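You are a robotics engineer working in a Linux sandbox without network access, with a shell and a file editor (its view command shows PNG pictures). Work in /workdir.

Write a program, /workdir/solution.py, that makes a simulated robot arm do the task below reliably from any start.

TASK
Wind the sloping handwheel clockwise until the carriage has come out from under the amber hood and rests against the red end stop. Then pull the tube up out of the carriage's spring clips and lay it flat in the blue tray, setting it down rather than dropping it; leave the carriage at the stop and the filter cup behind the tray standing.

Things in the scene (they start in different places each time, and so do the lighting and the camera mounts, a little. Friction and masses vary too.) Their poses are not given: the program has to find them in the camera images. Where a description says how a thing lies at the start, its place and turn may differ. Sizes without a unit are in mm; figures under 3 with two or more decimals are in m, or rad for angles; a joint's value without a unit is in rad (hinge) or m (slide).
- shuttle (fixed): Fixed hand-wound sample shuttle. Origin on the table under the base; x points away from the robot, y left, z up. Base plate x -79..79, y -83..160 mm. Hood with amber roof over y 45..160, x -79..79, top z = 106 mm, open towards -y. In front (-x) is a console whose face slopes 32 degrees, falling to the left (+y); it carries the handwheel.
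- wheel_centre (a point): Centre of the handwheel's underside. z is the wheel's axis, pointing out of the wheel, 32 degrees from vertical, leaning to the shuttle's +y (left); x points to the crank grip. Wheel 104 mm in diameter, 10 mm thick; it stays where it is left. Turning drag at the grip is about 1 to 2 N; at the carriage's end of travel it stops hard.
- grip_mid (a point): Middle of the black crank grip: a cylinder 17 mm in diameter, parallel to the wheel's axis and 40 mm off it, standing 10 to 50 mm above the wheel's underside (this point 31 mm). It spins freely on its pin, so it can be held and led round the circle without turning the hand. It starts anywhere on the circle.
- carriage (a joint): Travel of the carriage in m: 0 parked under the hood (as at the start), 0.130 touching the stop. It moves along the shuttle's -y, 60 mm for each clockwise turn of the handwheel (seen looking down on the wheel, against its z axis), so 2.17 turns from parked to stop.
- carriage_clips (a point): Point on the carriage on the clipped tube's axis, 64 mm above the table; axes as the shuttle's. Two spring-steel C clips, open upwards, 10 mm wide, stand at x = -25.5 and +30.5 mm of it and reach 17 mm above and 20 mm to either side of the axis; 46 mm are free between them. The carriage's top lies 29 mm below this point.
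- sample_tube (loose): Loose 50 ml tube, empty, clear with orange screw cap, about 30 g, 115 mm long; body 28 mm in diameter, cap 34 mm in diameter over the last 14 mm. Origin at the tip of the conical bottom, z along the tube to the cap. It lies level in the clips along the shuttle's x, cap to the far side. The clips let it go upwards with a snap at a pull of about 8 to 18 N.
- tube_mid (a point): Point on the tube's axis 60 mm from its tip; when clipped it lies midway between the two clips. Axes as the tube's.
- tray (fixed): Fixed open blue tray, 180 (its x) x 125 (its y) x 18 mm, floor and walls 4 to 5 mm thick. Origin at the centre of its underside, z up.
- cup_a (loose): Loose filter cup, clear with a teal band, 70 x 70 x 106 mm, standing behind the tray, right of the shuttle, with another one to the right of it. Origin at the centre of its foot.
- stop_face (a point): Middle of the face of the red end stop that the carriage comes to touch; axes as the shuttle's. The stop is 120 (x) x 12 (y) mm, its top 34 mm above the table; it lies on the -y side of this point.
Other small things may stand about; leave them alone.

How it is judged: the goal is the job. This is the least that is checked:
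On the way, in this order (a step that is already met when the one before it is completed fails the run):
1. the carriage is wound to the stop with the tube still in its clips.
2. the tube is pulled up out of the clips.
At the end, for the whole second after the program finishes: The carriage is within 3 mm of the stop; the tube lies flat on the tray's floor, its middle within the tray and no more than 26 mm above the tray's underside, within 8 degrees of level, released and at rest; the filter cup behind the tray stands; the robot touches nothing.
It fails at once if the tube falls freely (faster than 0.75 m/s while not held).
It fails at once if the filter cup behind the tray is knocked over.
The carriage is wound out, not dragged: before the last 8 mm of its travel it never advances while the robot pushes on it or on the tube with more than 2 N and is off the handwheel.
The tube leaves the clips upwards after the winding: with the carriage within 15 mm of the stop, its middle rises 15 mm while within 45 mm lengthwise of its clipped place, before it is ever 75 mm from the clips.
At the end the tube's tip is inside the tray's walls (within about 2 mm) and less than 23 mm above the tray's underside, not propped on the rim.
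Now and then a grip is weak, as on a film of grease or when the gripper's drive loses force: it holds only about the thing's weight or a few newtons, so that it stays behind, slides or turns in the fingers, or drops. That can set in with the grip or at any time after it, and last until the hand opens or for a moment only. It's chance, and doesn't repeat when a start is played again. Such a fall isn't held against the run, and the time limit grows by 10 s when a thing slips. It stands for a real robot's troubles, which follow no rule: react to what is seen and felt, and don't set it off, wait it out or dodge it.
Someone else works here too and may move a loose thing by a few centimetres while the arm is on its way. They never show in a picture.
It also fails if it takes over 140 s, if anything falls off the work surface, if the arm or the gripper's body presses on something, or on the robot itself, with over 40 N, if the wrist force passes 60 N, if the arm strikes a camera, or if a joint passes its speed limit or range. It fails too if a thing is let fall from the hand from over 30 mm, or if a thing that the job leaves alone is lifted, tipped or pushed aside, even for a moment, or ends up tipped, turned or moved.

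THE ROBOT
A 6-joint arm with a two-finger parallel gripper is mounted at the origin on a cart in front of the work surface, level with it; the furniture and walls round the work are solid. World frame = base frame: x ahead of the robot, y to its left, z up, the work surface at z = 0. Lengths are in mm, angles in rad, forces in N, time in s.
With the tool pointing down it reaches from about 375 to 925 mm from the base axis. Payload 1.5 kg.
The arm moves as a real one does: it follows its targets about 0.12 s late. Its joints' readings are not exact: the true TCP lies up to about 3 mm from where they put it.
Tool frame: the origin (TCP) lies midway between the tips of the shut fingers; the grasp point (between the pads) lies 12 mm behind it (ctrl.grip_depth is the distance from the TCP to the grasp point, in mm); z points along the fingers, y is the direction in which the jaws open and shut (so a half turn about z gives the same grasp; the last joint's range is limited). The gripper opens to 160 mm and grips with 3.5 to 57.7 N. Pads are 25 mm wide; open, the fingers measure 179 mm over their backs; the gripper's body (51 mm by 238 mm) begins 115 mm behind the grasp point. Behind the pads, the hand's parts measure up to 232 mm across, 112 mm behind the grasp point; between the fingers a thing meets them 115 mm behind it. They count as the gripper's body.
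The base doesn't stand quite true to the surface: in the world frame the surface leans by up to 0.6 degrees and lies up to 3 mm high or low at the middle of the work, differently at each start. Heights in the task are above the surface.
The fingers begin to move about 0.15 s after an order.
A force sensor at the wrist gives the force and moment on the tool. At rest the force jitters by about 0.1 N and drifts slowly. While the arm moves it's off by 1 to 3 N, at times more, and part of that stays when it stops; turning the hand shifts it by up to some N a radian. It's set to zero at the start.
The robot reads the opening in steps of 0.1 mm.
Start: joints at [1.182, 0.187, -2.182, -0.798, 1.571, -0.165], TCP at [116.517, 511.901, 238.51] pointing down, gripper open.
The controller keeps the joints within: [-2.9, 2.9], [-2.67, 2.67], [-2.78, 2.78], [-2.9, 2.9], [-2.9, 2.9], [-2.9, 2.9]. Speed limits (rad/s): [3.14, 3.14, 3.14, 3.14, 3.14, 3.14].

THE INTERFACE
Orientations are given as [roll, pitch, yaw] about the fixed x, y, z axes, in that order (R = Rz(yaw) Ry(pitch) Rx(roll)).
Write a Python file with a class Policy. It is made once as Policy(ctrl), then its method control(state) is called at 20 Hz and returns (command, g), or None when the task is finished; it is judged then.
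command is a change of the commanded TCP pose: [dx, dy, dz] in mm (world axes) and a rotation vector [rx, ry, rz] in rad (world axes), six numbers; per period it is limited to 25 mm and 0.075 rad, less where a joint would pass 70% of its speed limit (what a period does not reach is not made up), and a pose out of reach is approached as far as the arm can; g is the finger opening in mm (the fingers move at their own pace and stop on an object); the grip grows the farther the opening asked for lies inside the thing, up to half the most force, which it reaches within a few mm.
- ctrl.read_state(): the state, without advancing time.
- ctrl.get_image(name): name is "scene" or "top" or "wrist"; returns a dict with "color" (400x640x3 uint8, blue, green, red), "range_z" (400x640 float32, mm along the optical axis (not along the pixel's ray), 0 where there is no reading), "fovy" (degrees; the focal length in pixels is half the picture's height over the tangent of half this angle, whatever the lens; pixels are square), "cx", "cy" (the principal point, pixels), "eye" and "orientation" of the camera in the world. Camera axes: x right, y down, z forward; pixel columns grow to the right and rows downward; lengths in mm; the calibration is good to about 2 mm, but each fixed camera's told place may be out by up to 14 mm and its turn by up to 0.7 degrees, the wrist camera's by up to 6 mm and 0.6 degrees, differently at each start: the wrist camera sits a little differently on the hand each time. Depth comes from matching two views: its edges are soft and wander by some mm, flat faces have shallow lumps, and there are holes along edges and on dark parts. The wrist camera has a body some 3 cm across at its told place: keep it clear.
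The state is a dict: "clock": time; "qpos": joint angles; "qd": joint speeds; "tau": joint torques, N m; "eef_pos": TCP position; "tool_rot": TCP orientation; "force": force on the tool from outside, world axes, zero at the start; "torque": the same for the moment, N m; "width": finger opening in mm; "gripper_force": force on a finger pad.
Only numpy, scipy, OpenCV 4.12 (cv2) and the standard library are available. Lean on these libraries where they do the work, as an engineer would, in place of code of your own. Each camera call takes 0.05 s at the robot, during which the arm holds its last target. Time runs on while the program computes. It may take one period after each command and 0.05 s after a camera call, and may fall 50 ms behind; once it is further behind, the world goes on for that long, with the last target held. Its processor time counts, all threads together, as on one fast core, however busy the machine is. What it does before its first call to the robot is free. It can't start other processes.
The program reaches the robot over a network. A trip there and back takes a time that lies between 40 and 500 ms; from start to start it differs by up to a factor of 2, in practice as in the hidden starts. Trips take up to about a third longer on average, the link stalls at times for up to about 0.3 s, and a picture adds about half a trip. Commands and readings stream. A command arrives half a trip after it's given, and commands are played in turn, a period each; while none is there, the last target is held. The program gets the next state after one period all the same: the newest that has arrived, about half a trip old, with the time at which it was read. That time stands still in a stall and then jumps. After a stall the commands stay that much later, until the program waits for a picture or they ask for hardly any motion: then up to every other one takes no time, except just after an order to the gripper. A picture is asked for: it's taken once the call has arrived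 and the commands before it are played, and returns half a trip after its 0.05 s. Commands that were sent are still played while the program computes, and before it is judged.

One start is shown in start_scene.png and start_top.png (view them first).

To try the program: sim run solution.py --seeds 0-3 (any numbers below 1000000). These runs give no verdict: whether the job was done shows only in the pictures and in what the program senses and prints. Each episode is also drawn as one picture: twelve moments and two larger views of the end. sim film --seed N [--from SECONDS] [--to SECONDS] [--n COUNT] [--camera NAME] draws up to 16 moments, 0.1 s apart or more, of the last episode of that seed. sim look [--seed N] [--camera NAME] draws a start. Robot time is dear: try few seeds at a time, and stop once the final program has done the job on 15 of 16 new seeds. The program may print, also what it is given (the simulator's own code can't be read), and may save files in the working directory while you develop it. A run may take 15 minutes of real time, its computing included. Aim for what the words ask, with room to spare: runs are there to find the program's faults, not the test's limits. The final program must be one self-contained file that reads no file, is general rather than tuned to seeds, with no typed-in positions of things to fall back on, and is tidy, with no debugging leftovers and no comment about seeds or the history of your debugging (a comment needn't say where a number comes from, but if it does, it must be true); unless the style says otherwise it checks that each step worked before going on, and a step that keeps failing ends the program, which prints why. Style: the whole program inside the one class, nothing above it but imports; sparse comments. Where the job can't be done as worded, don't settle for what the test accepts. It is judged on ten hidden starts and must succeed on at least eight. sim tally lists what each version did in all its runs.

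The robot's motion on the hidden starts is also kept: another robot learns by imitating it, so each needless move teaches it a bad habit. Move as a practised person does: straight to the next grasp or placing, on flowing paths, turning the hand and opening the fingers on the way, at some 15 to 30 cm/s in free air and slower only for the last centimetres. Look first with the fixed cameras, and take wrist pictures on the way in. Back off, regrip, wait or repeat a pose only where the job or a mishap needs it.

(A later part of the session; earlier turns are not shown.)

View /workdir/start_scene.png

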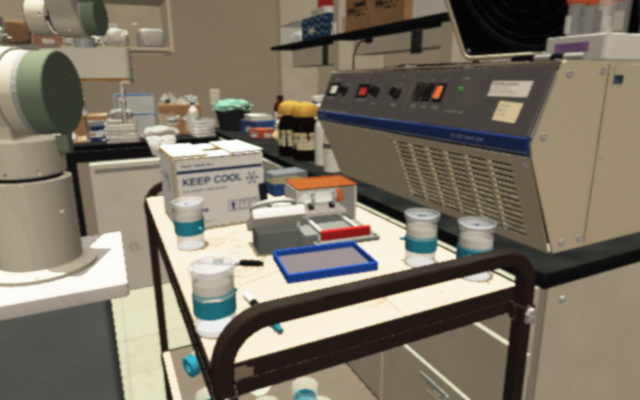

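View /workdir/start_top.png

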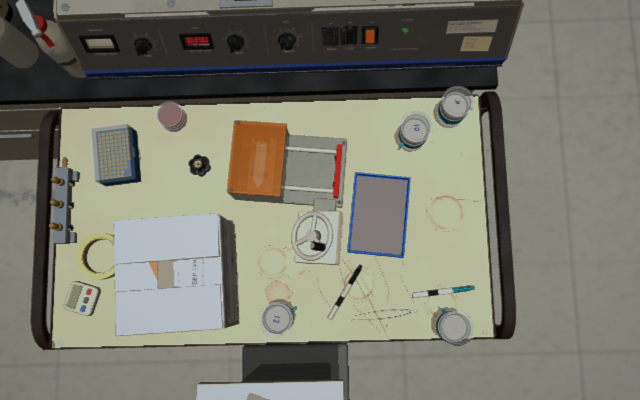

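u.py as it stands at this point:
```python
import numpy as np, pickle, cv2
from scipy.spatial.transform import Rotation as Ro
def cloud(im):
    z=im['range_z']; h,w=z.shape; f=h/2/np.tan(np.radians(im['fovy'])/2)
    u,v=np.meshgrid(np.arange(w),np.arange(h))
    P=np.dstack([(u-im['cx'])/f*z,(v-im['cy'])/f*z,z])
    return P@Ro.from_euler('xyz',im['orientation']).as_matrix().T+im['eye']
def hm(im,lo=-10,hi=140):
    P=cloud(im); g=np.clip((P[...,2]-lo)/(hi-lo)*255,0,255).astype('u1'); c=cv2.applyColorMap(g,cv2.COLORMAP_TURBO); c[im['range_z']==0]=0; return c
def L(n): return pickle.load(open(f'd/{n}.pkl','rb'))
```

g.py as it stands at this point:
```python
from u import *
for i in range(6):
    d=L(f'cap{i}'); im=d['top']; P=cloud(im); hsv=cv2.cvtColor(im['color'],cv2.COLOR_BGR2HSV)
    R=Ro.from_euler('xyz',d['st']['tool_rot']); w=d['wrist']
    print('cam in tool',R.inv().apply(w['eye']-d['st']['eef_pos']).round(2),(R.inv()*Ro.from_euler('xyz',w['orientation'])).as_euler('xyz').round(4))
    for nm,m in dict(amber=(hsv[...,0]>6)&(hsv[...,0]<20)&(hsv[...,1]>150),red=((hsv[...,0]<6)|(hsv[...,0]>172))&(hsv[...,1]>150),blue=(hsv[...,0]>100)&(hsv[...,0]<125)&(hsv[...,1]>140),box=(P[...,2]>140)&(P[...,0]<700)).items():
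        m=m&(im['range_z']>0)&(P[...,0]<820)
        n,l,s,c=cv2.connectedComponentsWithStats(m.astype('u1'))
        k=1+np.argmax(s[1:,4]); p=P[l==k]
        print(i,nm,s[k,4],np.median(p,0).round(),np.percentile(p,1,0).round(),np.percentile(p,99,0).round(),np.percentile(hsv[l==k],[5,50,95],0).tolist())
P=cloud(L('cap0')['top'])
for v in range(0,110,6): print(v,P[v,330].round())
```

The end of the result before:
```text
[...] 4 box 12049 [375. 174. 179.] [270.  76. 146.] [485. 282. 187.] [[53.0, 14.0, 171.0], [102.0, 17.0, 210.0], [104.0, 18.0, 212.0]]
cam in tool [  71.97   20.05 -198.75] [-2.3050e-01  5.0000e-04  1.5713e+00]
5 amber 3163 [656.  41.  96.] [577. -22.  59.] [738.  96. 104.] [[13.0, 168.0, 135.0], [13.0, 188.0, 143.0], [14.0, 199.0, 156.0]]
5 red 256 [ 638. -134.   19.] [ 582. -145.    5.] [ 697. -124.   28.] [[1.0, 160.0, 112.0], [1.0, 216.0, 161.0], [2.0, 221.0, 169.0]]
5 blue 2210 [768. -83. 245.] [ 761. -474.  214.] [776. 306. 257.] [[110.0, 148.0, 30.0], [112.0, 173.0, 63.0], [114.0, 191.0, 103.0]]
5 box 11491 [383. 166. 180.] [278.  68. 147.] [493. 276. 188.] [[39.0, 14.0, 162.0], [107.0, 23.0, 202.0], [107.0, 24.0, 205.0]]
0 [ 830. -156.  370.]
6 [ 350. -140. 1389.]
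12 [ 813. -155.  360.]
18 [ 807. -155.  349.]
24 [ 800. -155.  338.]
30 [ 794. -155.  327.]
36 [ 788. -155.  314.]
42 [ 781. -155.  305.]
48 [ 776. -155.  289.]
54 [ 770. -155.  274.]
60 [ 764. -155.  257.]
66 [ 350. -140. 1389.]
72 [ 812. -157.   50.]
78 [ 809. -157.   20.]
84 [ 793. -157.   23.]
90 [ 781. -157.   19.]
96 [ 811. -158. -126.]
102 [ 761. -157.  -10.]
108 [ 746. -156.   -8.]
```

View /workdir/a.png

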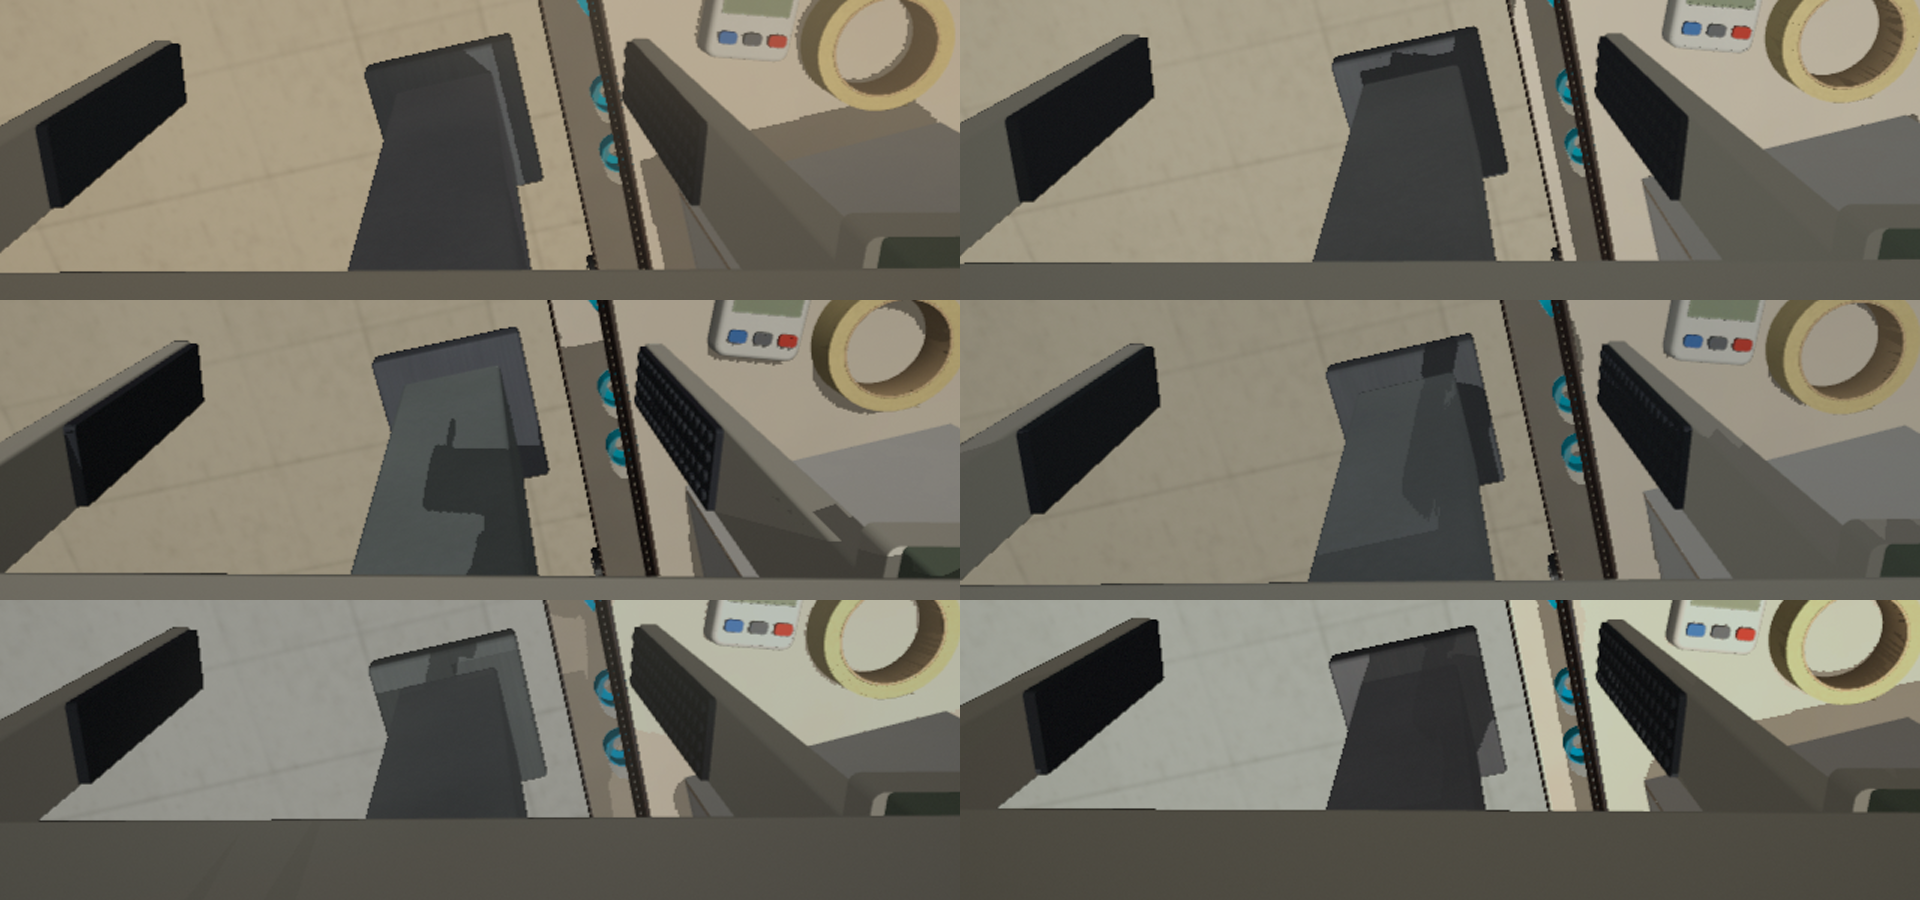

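```bash
cd /workdir; python3 -c "import matplotlib; print(matplotlib.__version__)"; cat > g.py <<'E'
from u import *
ims=[]
def sc(a,b,x0,x1,y0,y1,s=5):
    I=np.full((int((y1-y0)*s),int((x1-x0)*s),3),255,'u1')
    for g in range(-300,300,10):
        c=(150,150,150) if g%50==0 else (225,225,225)
        cv2.line(I,(int((g-x0)*s),0),(int((g-x0)*s),9999),c);cv2.line(I,(0,int((g-y0)*s)),(9999,int((g-y0)*s)),c)
    u=((a-x0)*s).astype(int);v=((b-y0)*s).astype(int);k=(u>=0)&(v>=0)&(u<I.shape[1])&(v<I.shape[0]);I[v[k],u[k]]=(0,0,200);return I
for i in (0,2):
    d=L(f'cap{i}'); im=d['wrist']; P=cloud(im); R=Ro.from_euler('xyz',d['st']['tool_rot'])
    T=(P-d['st']['eef_pos'])@R.as_matrix(); m=(im['range_z']>0)&(im['range_z']<260)
    p=T[m]
    ims.append(np.hstack([sc(p[:,1],p[:,2],-110,110,-140,20),sc(p[p[:,1]>0,0],p[p[:,1]>0,2],-30,50,-140,20),sc(p[p[:,1]<0,0],p[p[:,1]<0,2],-30,50,-140,20)]))
cv2.imwrite('a.png',np.vstack(ims))
im=L('cap2')['wrist']['color']
cv2.imwrite('b.png',np.hstack([cv2.resize(np.clip(im[215:350,a:a+130]*1.8,0,255).astype('u1'),None,fx=7,fy=7,interpolation=cv2.INTER_NEAREST) for a in (20,400)]))
E
python3 g.py
```

View /workdir/a.png

View /workdir/b.png

```text
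Traceback (most recent call last):
  File "<string>", line 1, in <module>
    import matplotlib; print(matplotlib.__version__)
    ^^^^^^^^^^^^^^^^^
ModuleNotFoundError: No module named 'matplotlib'
```

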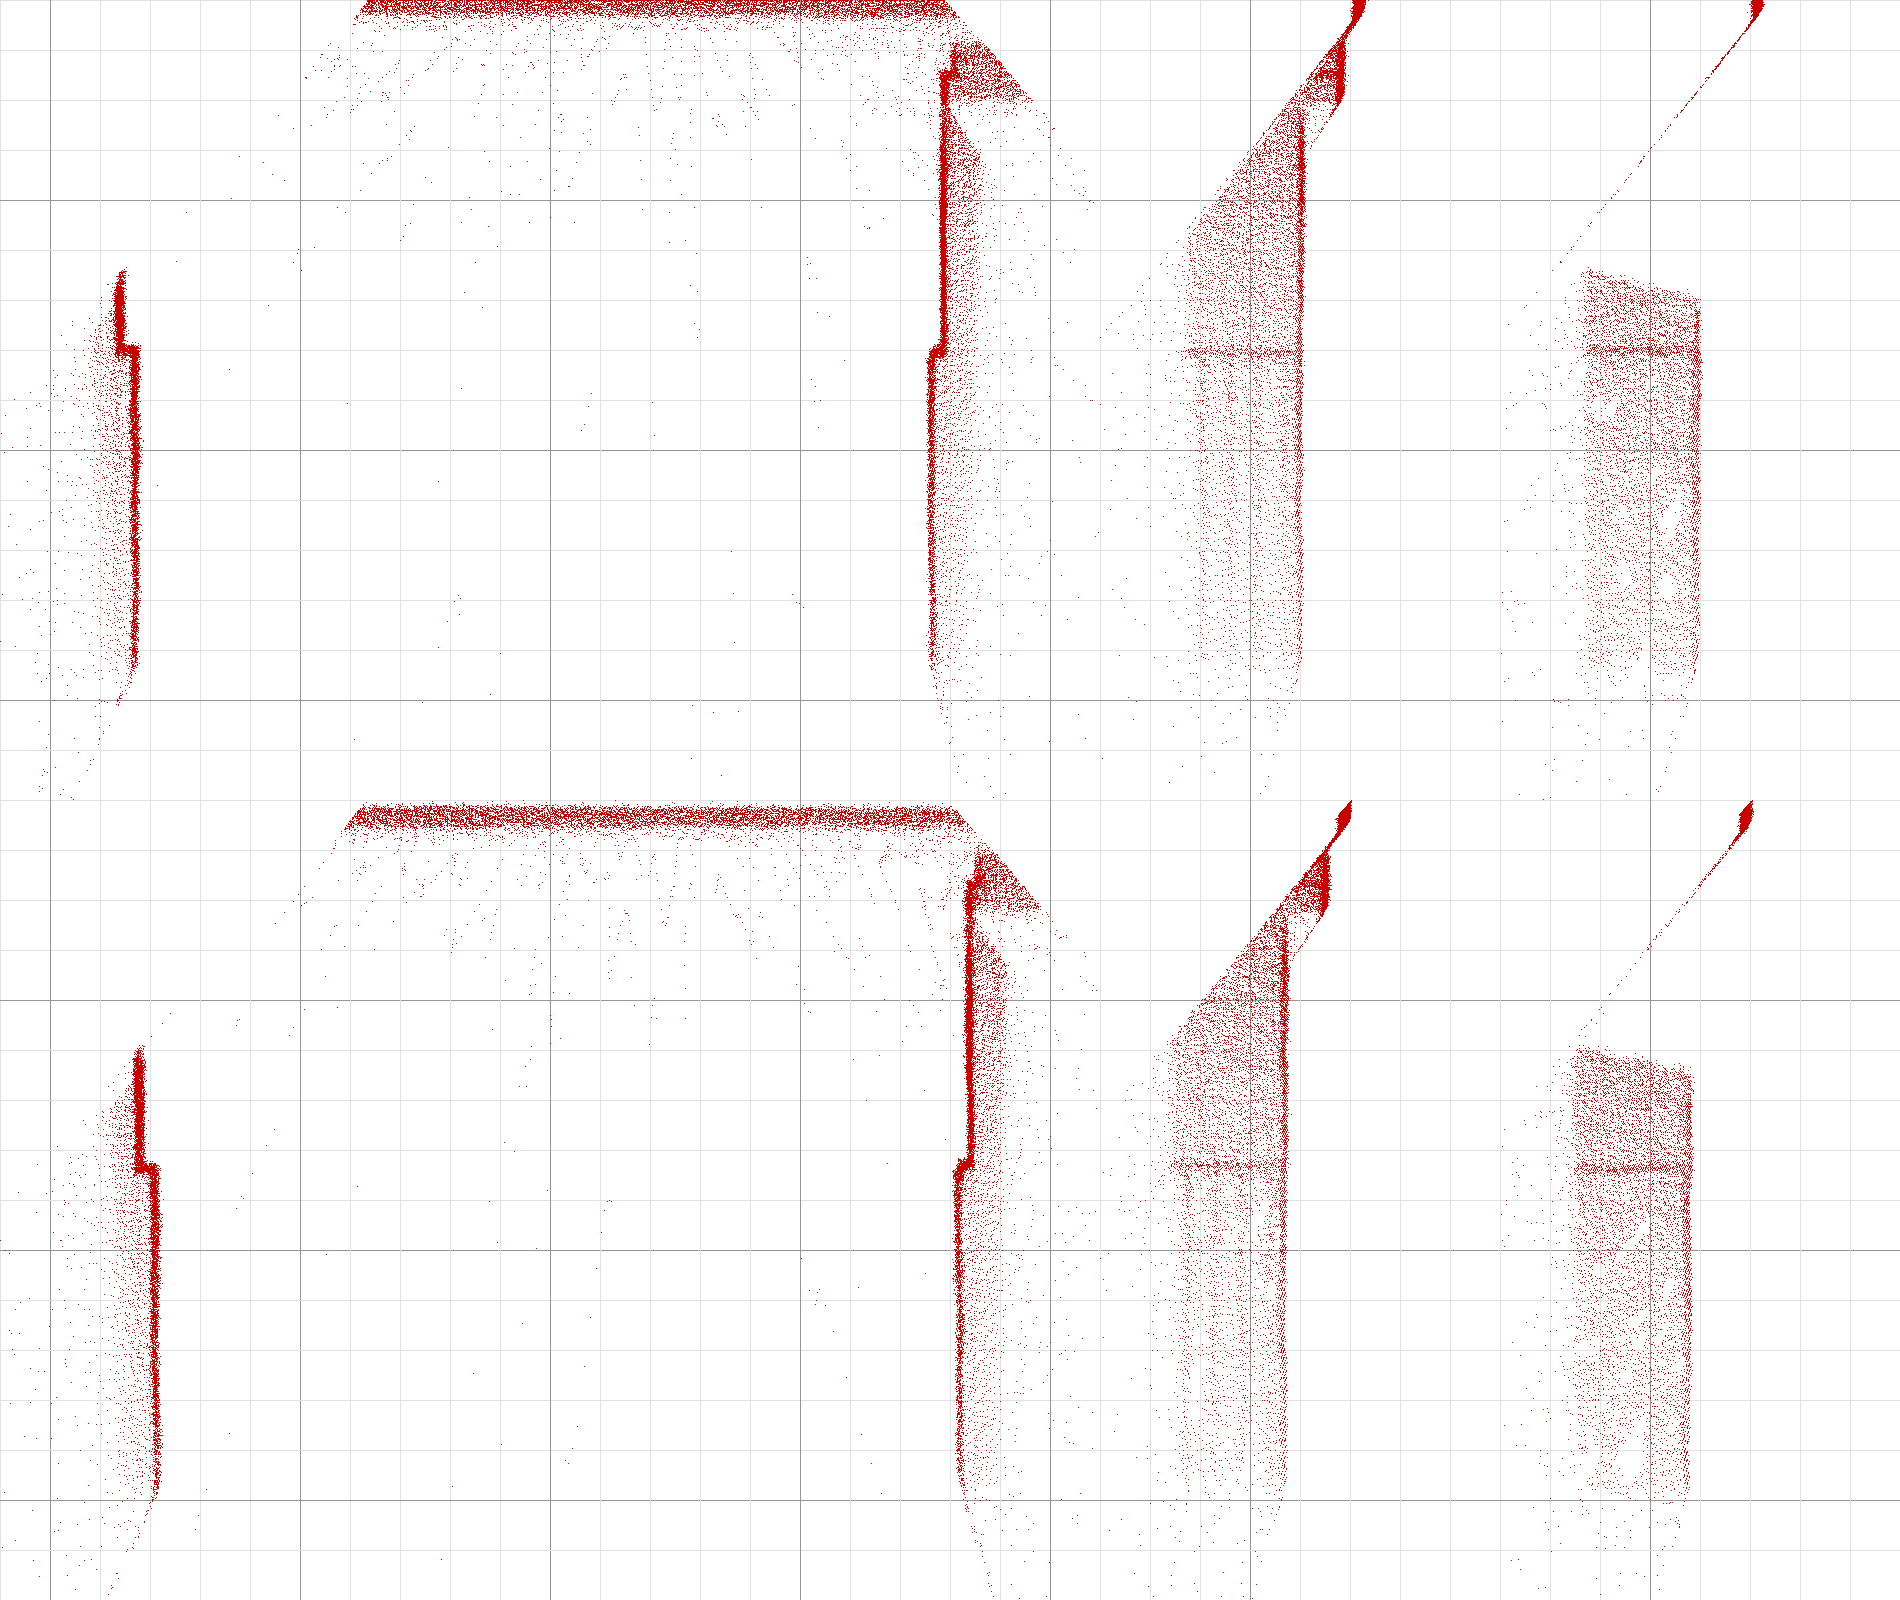

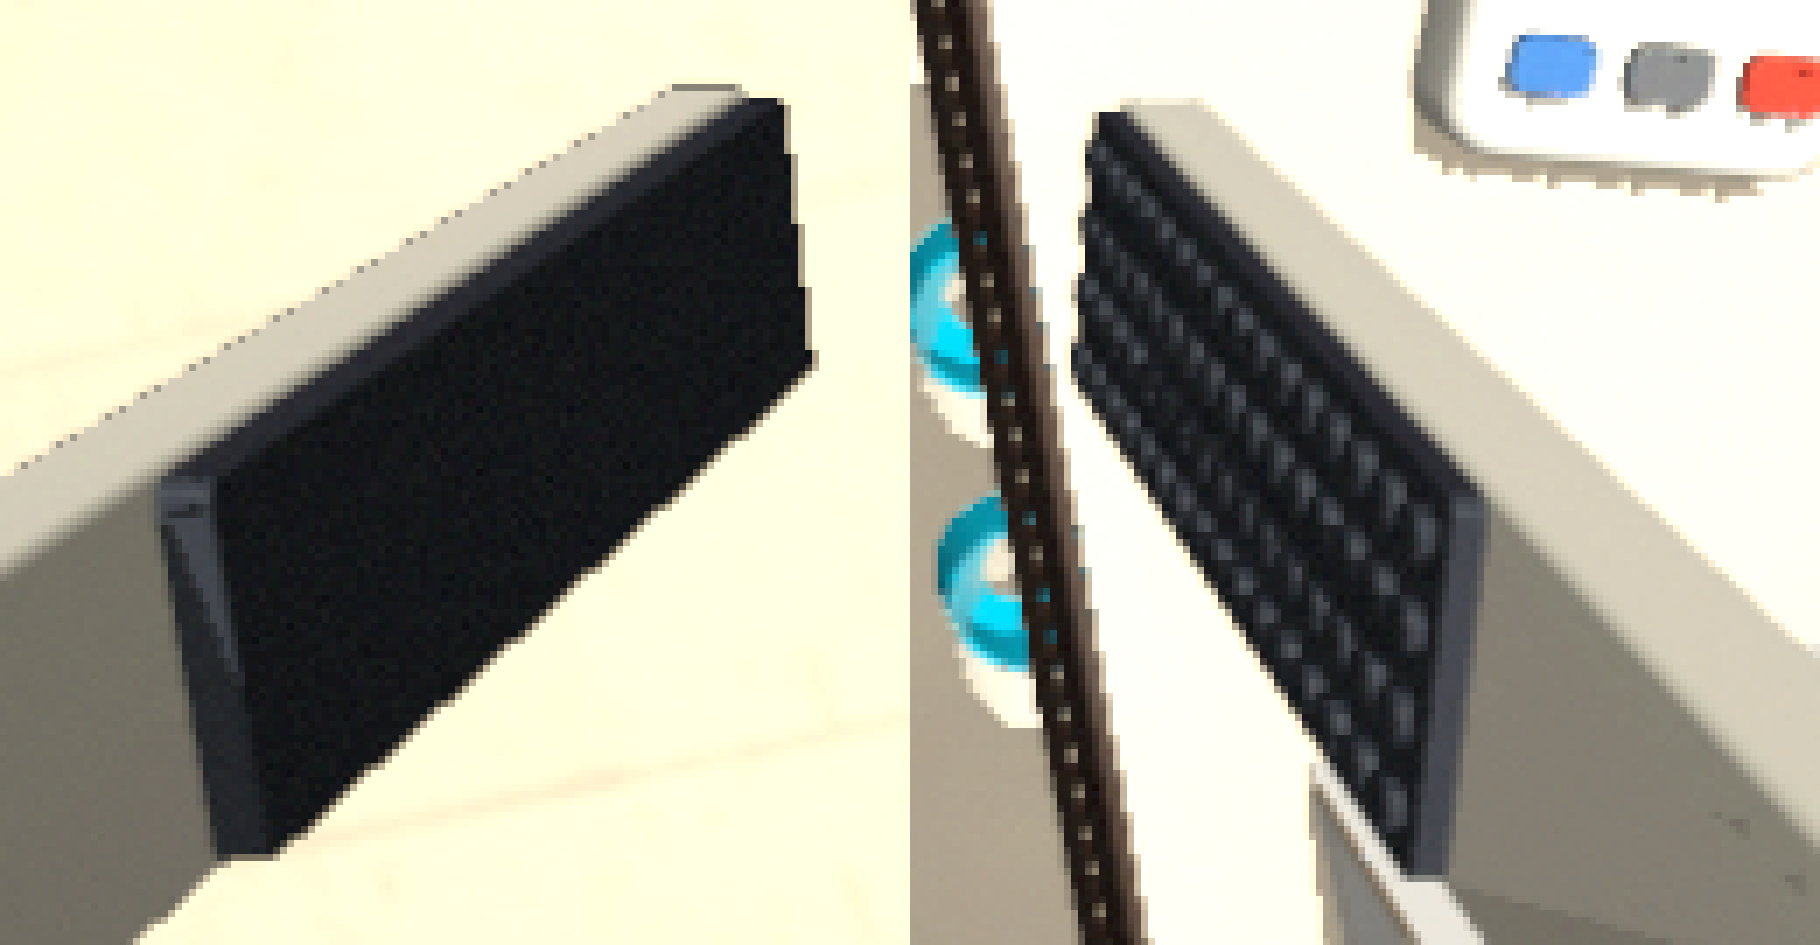

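```bash
cd /workdir; cat > g.py <<'E'
from u import *
from scipy.optimize import least_squares
import time
def box(p,lo,hi):
    q=np.maximum(np.array(lo)-p,p-np.array(hi)); return np.linalg.norm(np.maximum(q,0),axis=1)+np.minimum(q.max(1),0)
PL=68
def sdf(p,w,th=3.,hx=12.5):
    a=np.c_[p[:,0],abs(p[:,1])-w/2,p[:,2]]
    return np.minimum(box(a,[-hx,0,-PL],[hx,th+2,0]),box(a,[-hx,th,-130],[hx,9.5,0]))
out=[]
for i in range(6):
    d=L(f'cap{i}'); im=d['wrist']; P=cloud(im); R=Ro.from_euler('xyz',d['st']['tool_rot'])
    T=(P-d['st']['eef_pos'])@R.as_matrix(); m=(im['range_z']>0)&(T[...,2]>-105)&(T[...,2]<-15)&(abs(T[...,0])<22)&(abs(abs(T[...,1])-84)<14)
    p=T[m][::3]; c=np.array([0,0,-50.])
    ap=lambda x,p:Ro.from_rotvec(x[3:6]/100).apply(p-c)+c+x[:3]
    t=time.time()
    x=np.r_[np.zeros(6),3,0]
    for fs in (2,.4):
        x=least_squares(lambda x:np.r_[sdf(ap(x,p),160+x[7],x[6])],x,loss='cauchy',f_scale=fs).x
    r=sdf(ap(x,p),160+x[7],x[6]); e=R.inv().apply(im['eye']-d['st']['eef_pos'])
    print(len(p),x.round(2),'eye shift',(ap(x,e)-e).round(2),np.median(abs(r)).round(2),time.time()-t)
    Q=ap(x,T.reshape(-1,3)).reshape(T.shape); print('  body x',np.median(Q[385:,100:500,0]).round(2))
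    # draw pad outline
    Rc=R.inv()*Ro.from_euler('xyz',im['orientation']); Rc=Ro.from_rotvec(x[3:6]/100)*Rc; e=ap(x,e); f=200/np.tan(np.radians(im['fovy'])/2)
    I=cv2.resize(np.clip(im['color']*1.6,0,255).astype('u1'),None,fx=6,fy=6,interpolation=cv2.INTER_NEAREST)
    for s in(-1,1):
        k=Rc.inv().apply(np.array([[12.5,s*80,0],[-12.5,s*80,0],[-12.5,s*80,-PL],[12.5,s*80,-PL]])-e); uv=k[:,:2]/k[:,2:]*f+[im['cx'],im['cy']]
        cv2.polylines(I,[((uv+.5)*6).astype('i4')],True,(0,0,255),1)
    out.append(np.hstack([I[215*6:350*6,a*6:(a+130)*6] for a in (15,400)]))
cv2.imwrite('a.png',np.vstack(out[1:3]))
E
python3 g.py
```

View /workdir/a.png

```text
5065 [ 2.87  3.46  1.67  0.33  0.73  0.34  2.7  -0.75] eye shift [1.71 4.19 1.22] 0.31 0.37916135787963867
  body x 23.86
5345 [ 0.59 -0.57  2.98 -0.25  0.88  0.07  2.73  0.01] eye shift [-0.73 -0.89  2.31] 0.31 0.29985547065734863
  body x 23.88
5429 [ 5.33 -1.28 -1.38  0.91  0.61 -0.54  2.67  0.86] eye shift [ 4.53 -0.32 -1.64] 0.31 0.2814185619354248
  body x 23.86
5529 [ 4.04 -2.21  2.06 -0.45  0.59  0.33  2.74 -0.03] eye shift [ 3.1  -2.65  1.56] 0.31 0.32585668563842773
  body x 23.92
5026 [-0.62 -0.53 -4.21  0.09  0.54  0.63  2.66 -0.2 ] eye shift [-1.55  0.05 -4.58] 0.31 0.3449110984802246
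  body x 24.22
5072 [-3.5  -1.85 -2.52  0.52  0.53 -0.54  2.75  0.69] eye shift [-4.18 -1.48 -2.8 ] 0.31 0.34722232818603516
  body x 24.1
```

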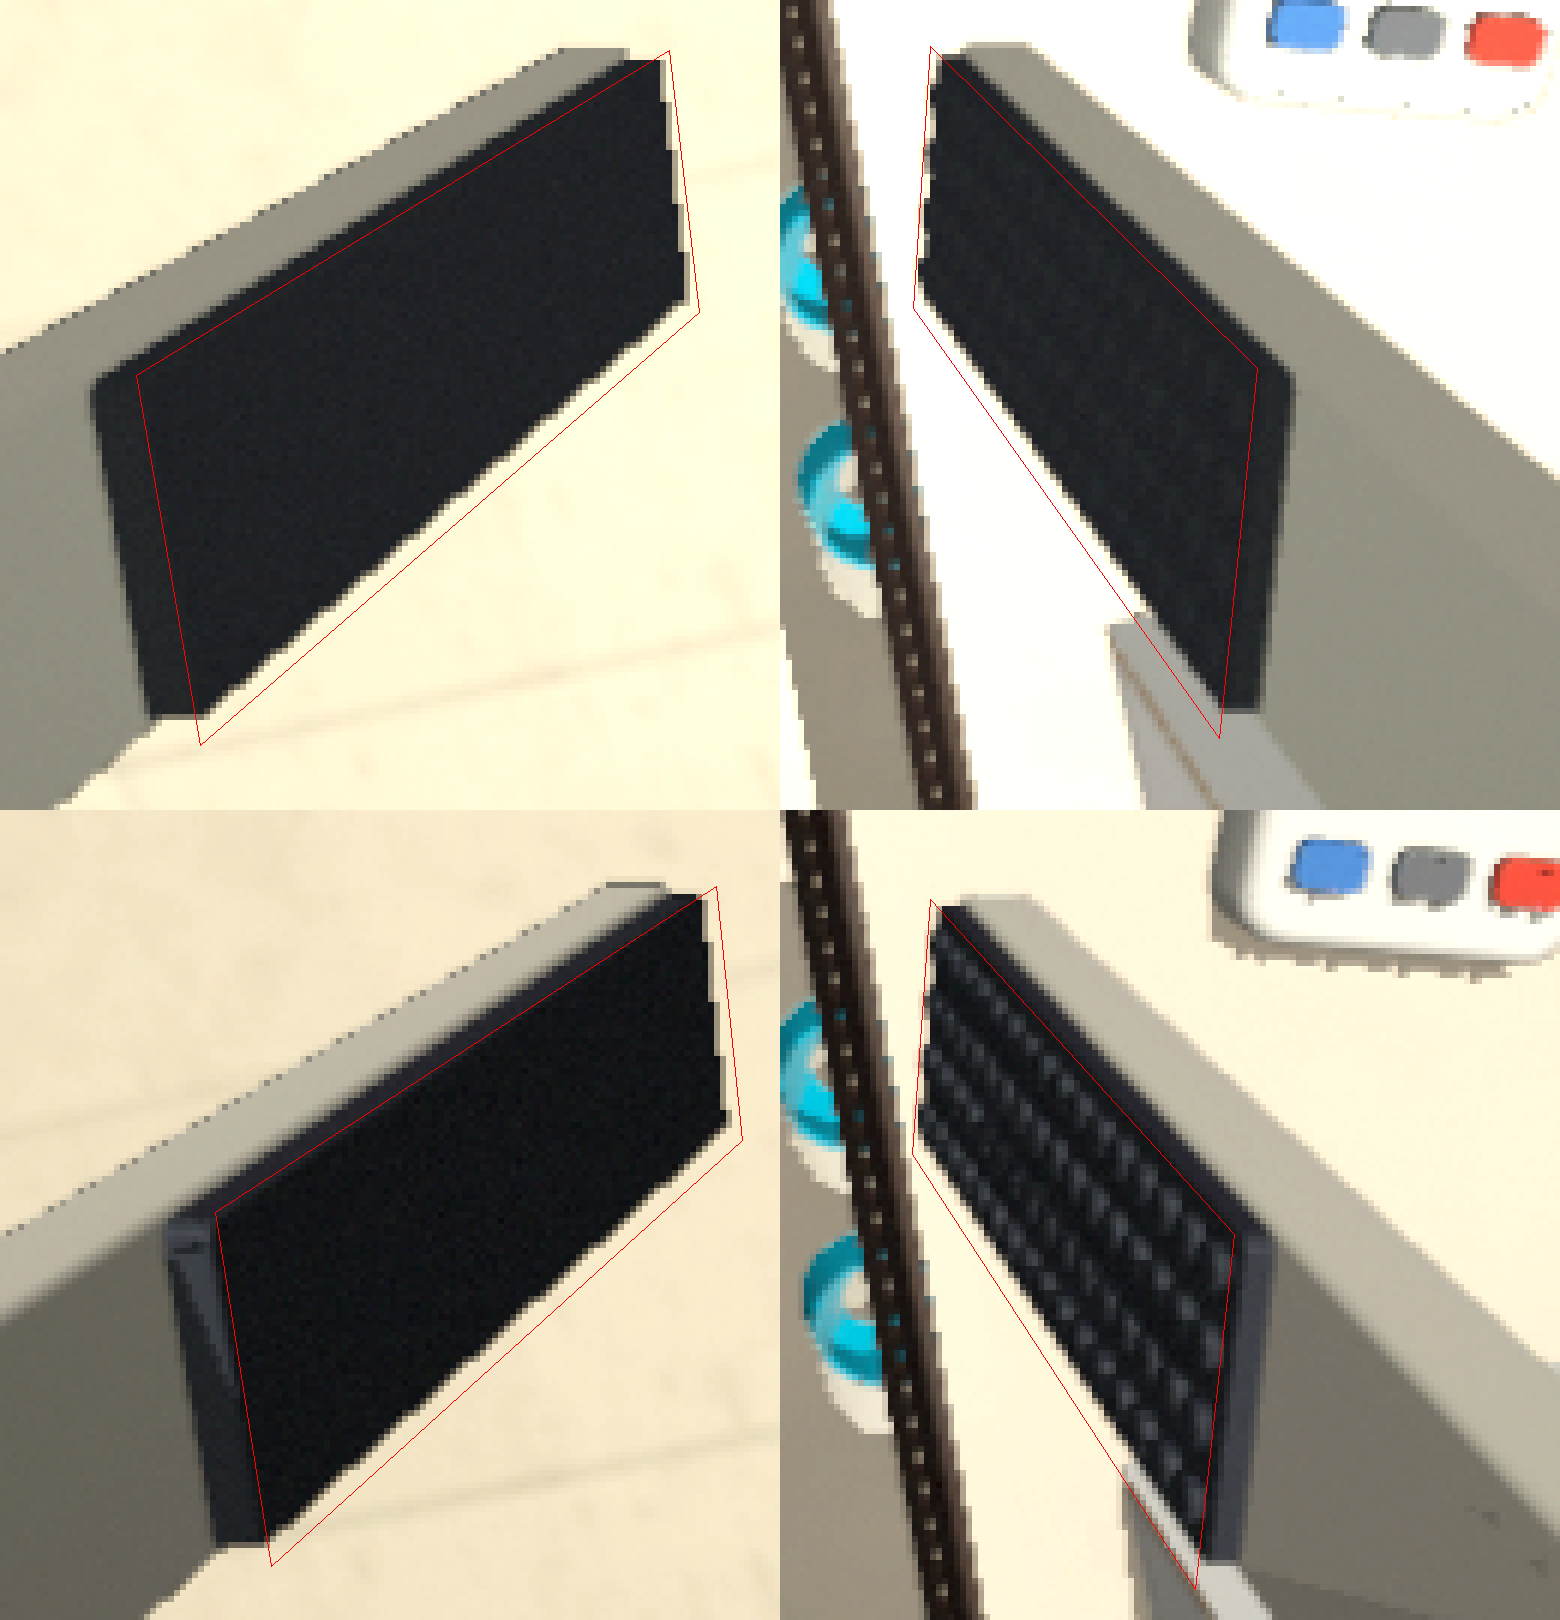

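```bash
cd /workdir; cat > core.txt <<'E'
import cv2
import numpy as np
from scipy.interpolate import BSpline
from scipy.optimize import least_squares
from scipy.spatial.transform import Rotation


class Policy:
    DT = 0.05
    UP = np.array([0.0, 0.0, 1.0])
    SLOPE = np.radians(32)

    def __init__(self, ctrl):
        self.ctrl = ctrl
        self.state = ctrl.read_state()
        self.pos = np.array(self.state["eef_pos"], float)
        self.rot = Rotation.from_euler("xyz", self.state["tool_rot"])
        self.opening = 160.0
        self.script = self.job()

    def control(self, state):
        self.state = state
        return next(self.script, None)

    def step(self, pos=None, rot=None):
        pos = self.pos if pos is None else np.array(pos, float)
        rot = self.rot if rot is None else rot
        command = np.r_[pos - self.pos, (rot * self.rot.inv()).as_rotvec()]
        self.pos, self.rot = pos, rot
        yield command, self.opening

    def move(self, points, rot=None, speed=280.0, turn=(0.0, 1.0)):
        ctrl_pts = np.vstack([self.pos, *points])
        k = min(3, len(ctrl_pts) - 1)
        knots = np.r_[np.zeros(k), np.linspace(0, 1, len(ctrl_pts) - k + 1), np.ones(k)]
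        path = BSpline(knots, ctrl_pts, k)(np.linspace(0, 1, 200))
        arc = np.r_[0, np.cumsum(np.linalg.norm(np.diff(path, axis=0), axis=1))]
        start = self.rot
        spin = np.zeros(3) if rot is None else (rot * start.inv()).as_rotvec()
        cruise = max(arc[-1] / speed, np.linalg.norm(spin)*1.5/1.2)
        ramp = min(0.5, max(cruise,0.2))
        n = int(np.ceil((cruise + ramp) / self.DT))
        t = (np.arange(n) + 0.5) * self.DT
        v = np.sin(np.pi / 2 * np.clip(np.minimum(t, n * self.DT - t) / ramp, 0, 1)) ** 2
        for s in np.cumsum(v) / v.sum():
            u = np.clip((s - turn[0]) / (turn[1] - turn[0]), 0, 1)
            yield from self.step([np.interp(s * arc[-1], arc, c) for c in path.T], Rotation.from_rotvec(spin * u) * start)

    def cloud(self, im):
        z=im['range_z']; h,w=z.shape; f=h/2/np.tan(np.radians(im['fovy'])/2)
        u,v=np.meshgrid(np.arange(w),np.arange(h))
        P=np.dstack([(u-im['cx'])/f*z,(v-im['cy'])/f*z,z])
        return P@Rotation.from_euler('xyz',im['orientation']).as_matrix().T+im['eye']

    def wait(self,n):
        for _ in range(n): yield from self.step()

    def job(self):
        im=self.ctrl.get_image('top'); self.ctrl.get_image('wrist')
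        P=self.cloud(im); hsv=cv2.cvtColor(im['color'],cv2.COLOR_BGR2HSV)
        def big(m):
            n,l,s,c=cv2.connectedComponentsWithStats(m.astype('u1')); return P[l==1+np.argmax(s[1:,4])]
        ok=(im['range_z']>0)&(P[...,2]<140)
        roof=np.median(big(ok&(hsv[...,0]>6)&(hsv[...,0]<20)&(hsv[...,1]>150)),0)
        stop=np.median(big(ok&((hsv[...,0]<6)|(hsv[...,0]>172))&(hsv[...,1]>150)),0)
        y=roof-stop; y[2]=0; y/=np.linalg.norm(y); x=np.cross(y,self.UP); S=Rotation.from_matrix(np.c_[x,y,self.UP])
        o=roof-102.5*y; o[2]=0
        print(o,np.degrees(S.as_rotvec()[2]))
        down=Rotation.from_euler('x',np.pi)
        r=S*Rotation.from_euler('x',-np.radians(16))*Rotation.from_euler('z',np.pi/2)*down
        goal=o+S.apply([-140,0,200])
        self.opening=50
        yield from self.move([[330,380,255],[goal[0]-20,goal[1]+150,260],goal],r)
        self.ctrl.get_image('wrist')
        yield from self.wait(15)
        self.ctrl.get_image('wrist')
        r=S*Rotation.from_euler('y',-np.radians(10))*down
        self.opening=60
        yield from self.move([o+S.apply([-40,-30,220]),o+S.apply([-15,-30,150])],r)
        self.ctrl.get_image('wrist')
        yield from self.wait(15)
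        self.ctrl.get_image('wrist')
E
cat > wrap.txt <<'E'


import pickle as _pk, os as _os, time as _t
_Base = Policy
class _Ctrl:
    def __init__(s, c, log): s.c=c; s.log=log; s.grip_depth=c.grip_depth
    def read_state(s): return s.c.read_state()
    def get_image(s, n):
        im=s.c.get_image(n); s.log['ims'].append((n,im,len(s.log['steps']),s.c.read_state())); return im
class Policy(_Base):
    def __init__(s, ctrl):
        s._log={'ims':[],'steps':[]}
        super().__init__(_Ctrl(ctrl,s._log))
    def control(s, st):
        t=_t.process_time()
        try: r=super().control(st)
        except BaseException:
            s._save(); raise
        s._log['steps'].append((st,s.pos.copy(),s.rot.as_rotvec(),s.opening,_t.process_time()-t,getattr(s,'tag',None)))
        if r is None: s._save()
        return r
    def _save(s):
        e=[im for n,im,_,_ in s._log['ims'] if n=='top'][0]['eye']
        f='d/r%d.pkl'%(int(abs(e[0]*e[1])*10)%100000); _pk.dump(s._log,open(f,'wb')); print('log',f)
E
python3 -c "
from scipy.spatial.transform import Rotation as R;import numpy as np
print((R.from_euler('y',-np.radians(10))*R.from_euler('x',np.pi)).apply([0,0,-1]),(R.from_euler('x',-np.radians(16))*R.from_euler('z',np.pi/2)*R.from_euler('x',np.pi)).apply([0,0,-1]))"
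cat core.txt wrap.txt > dev.py; sim run dev.py --seeds 0-2
```

```text
[-1.73648178e-01  1.22464680e-16  9.84807753e-01] [-1.11022302e-16  2.75637356e-01  9.61261696e-01]
seed 0: ran (12.76 s)
  peaks (forces smoothed over 0.04 s; joint_speed as a share of its limit): {'wrist_N': 1.3, 'joint_speed': 0.23}
  printed:
    [630.6559243  -55.96074809   0.        ] -12.411741524183602
    log d/r91881.pkl
seed 1: ran (11.37 s)
  peaks (forces smoothed over 0.04 s; joint_speed as a share of its limit): {'wrist_N': 1.27, 'joint_speed': 0.23}
  printed:
    [631.16090306   8.09828152   0.        ] 9.436592696034753
    log d/r90368.pkl
seed 2: ran (12.32 s)
  peaks (forces smoothed over 0.04 s; joint_speed as a share of its limit): {'wrist_N': 1.38, 'joint_speed': 0.23}
  printed:
    [667.07448436 -88.49387282   0.        ] -9.615412115867354
    log d/r33920.pkl
seed 0 drawn, picture: /workdir/pics/film_9_0.png
seed 1 drawn, picture: /workdir/pics/film_9_1.png
seed 2 drawn, picture: /workdir/pics/film_9_2.png
3 run
```

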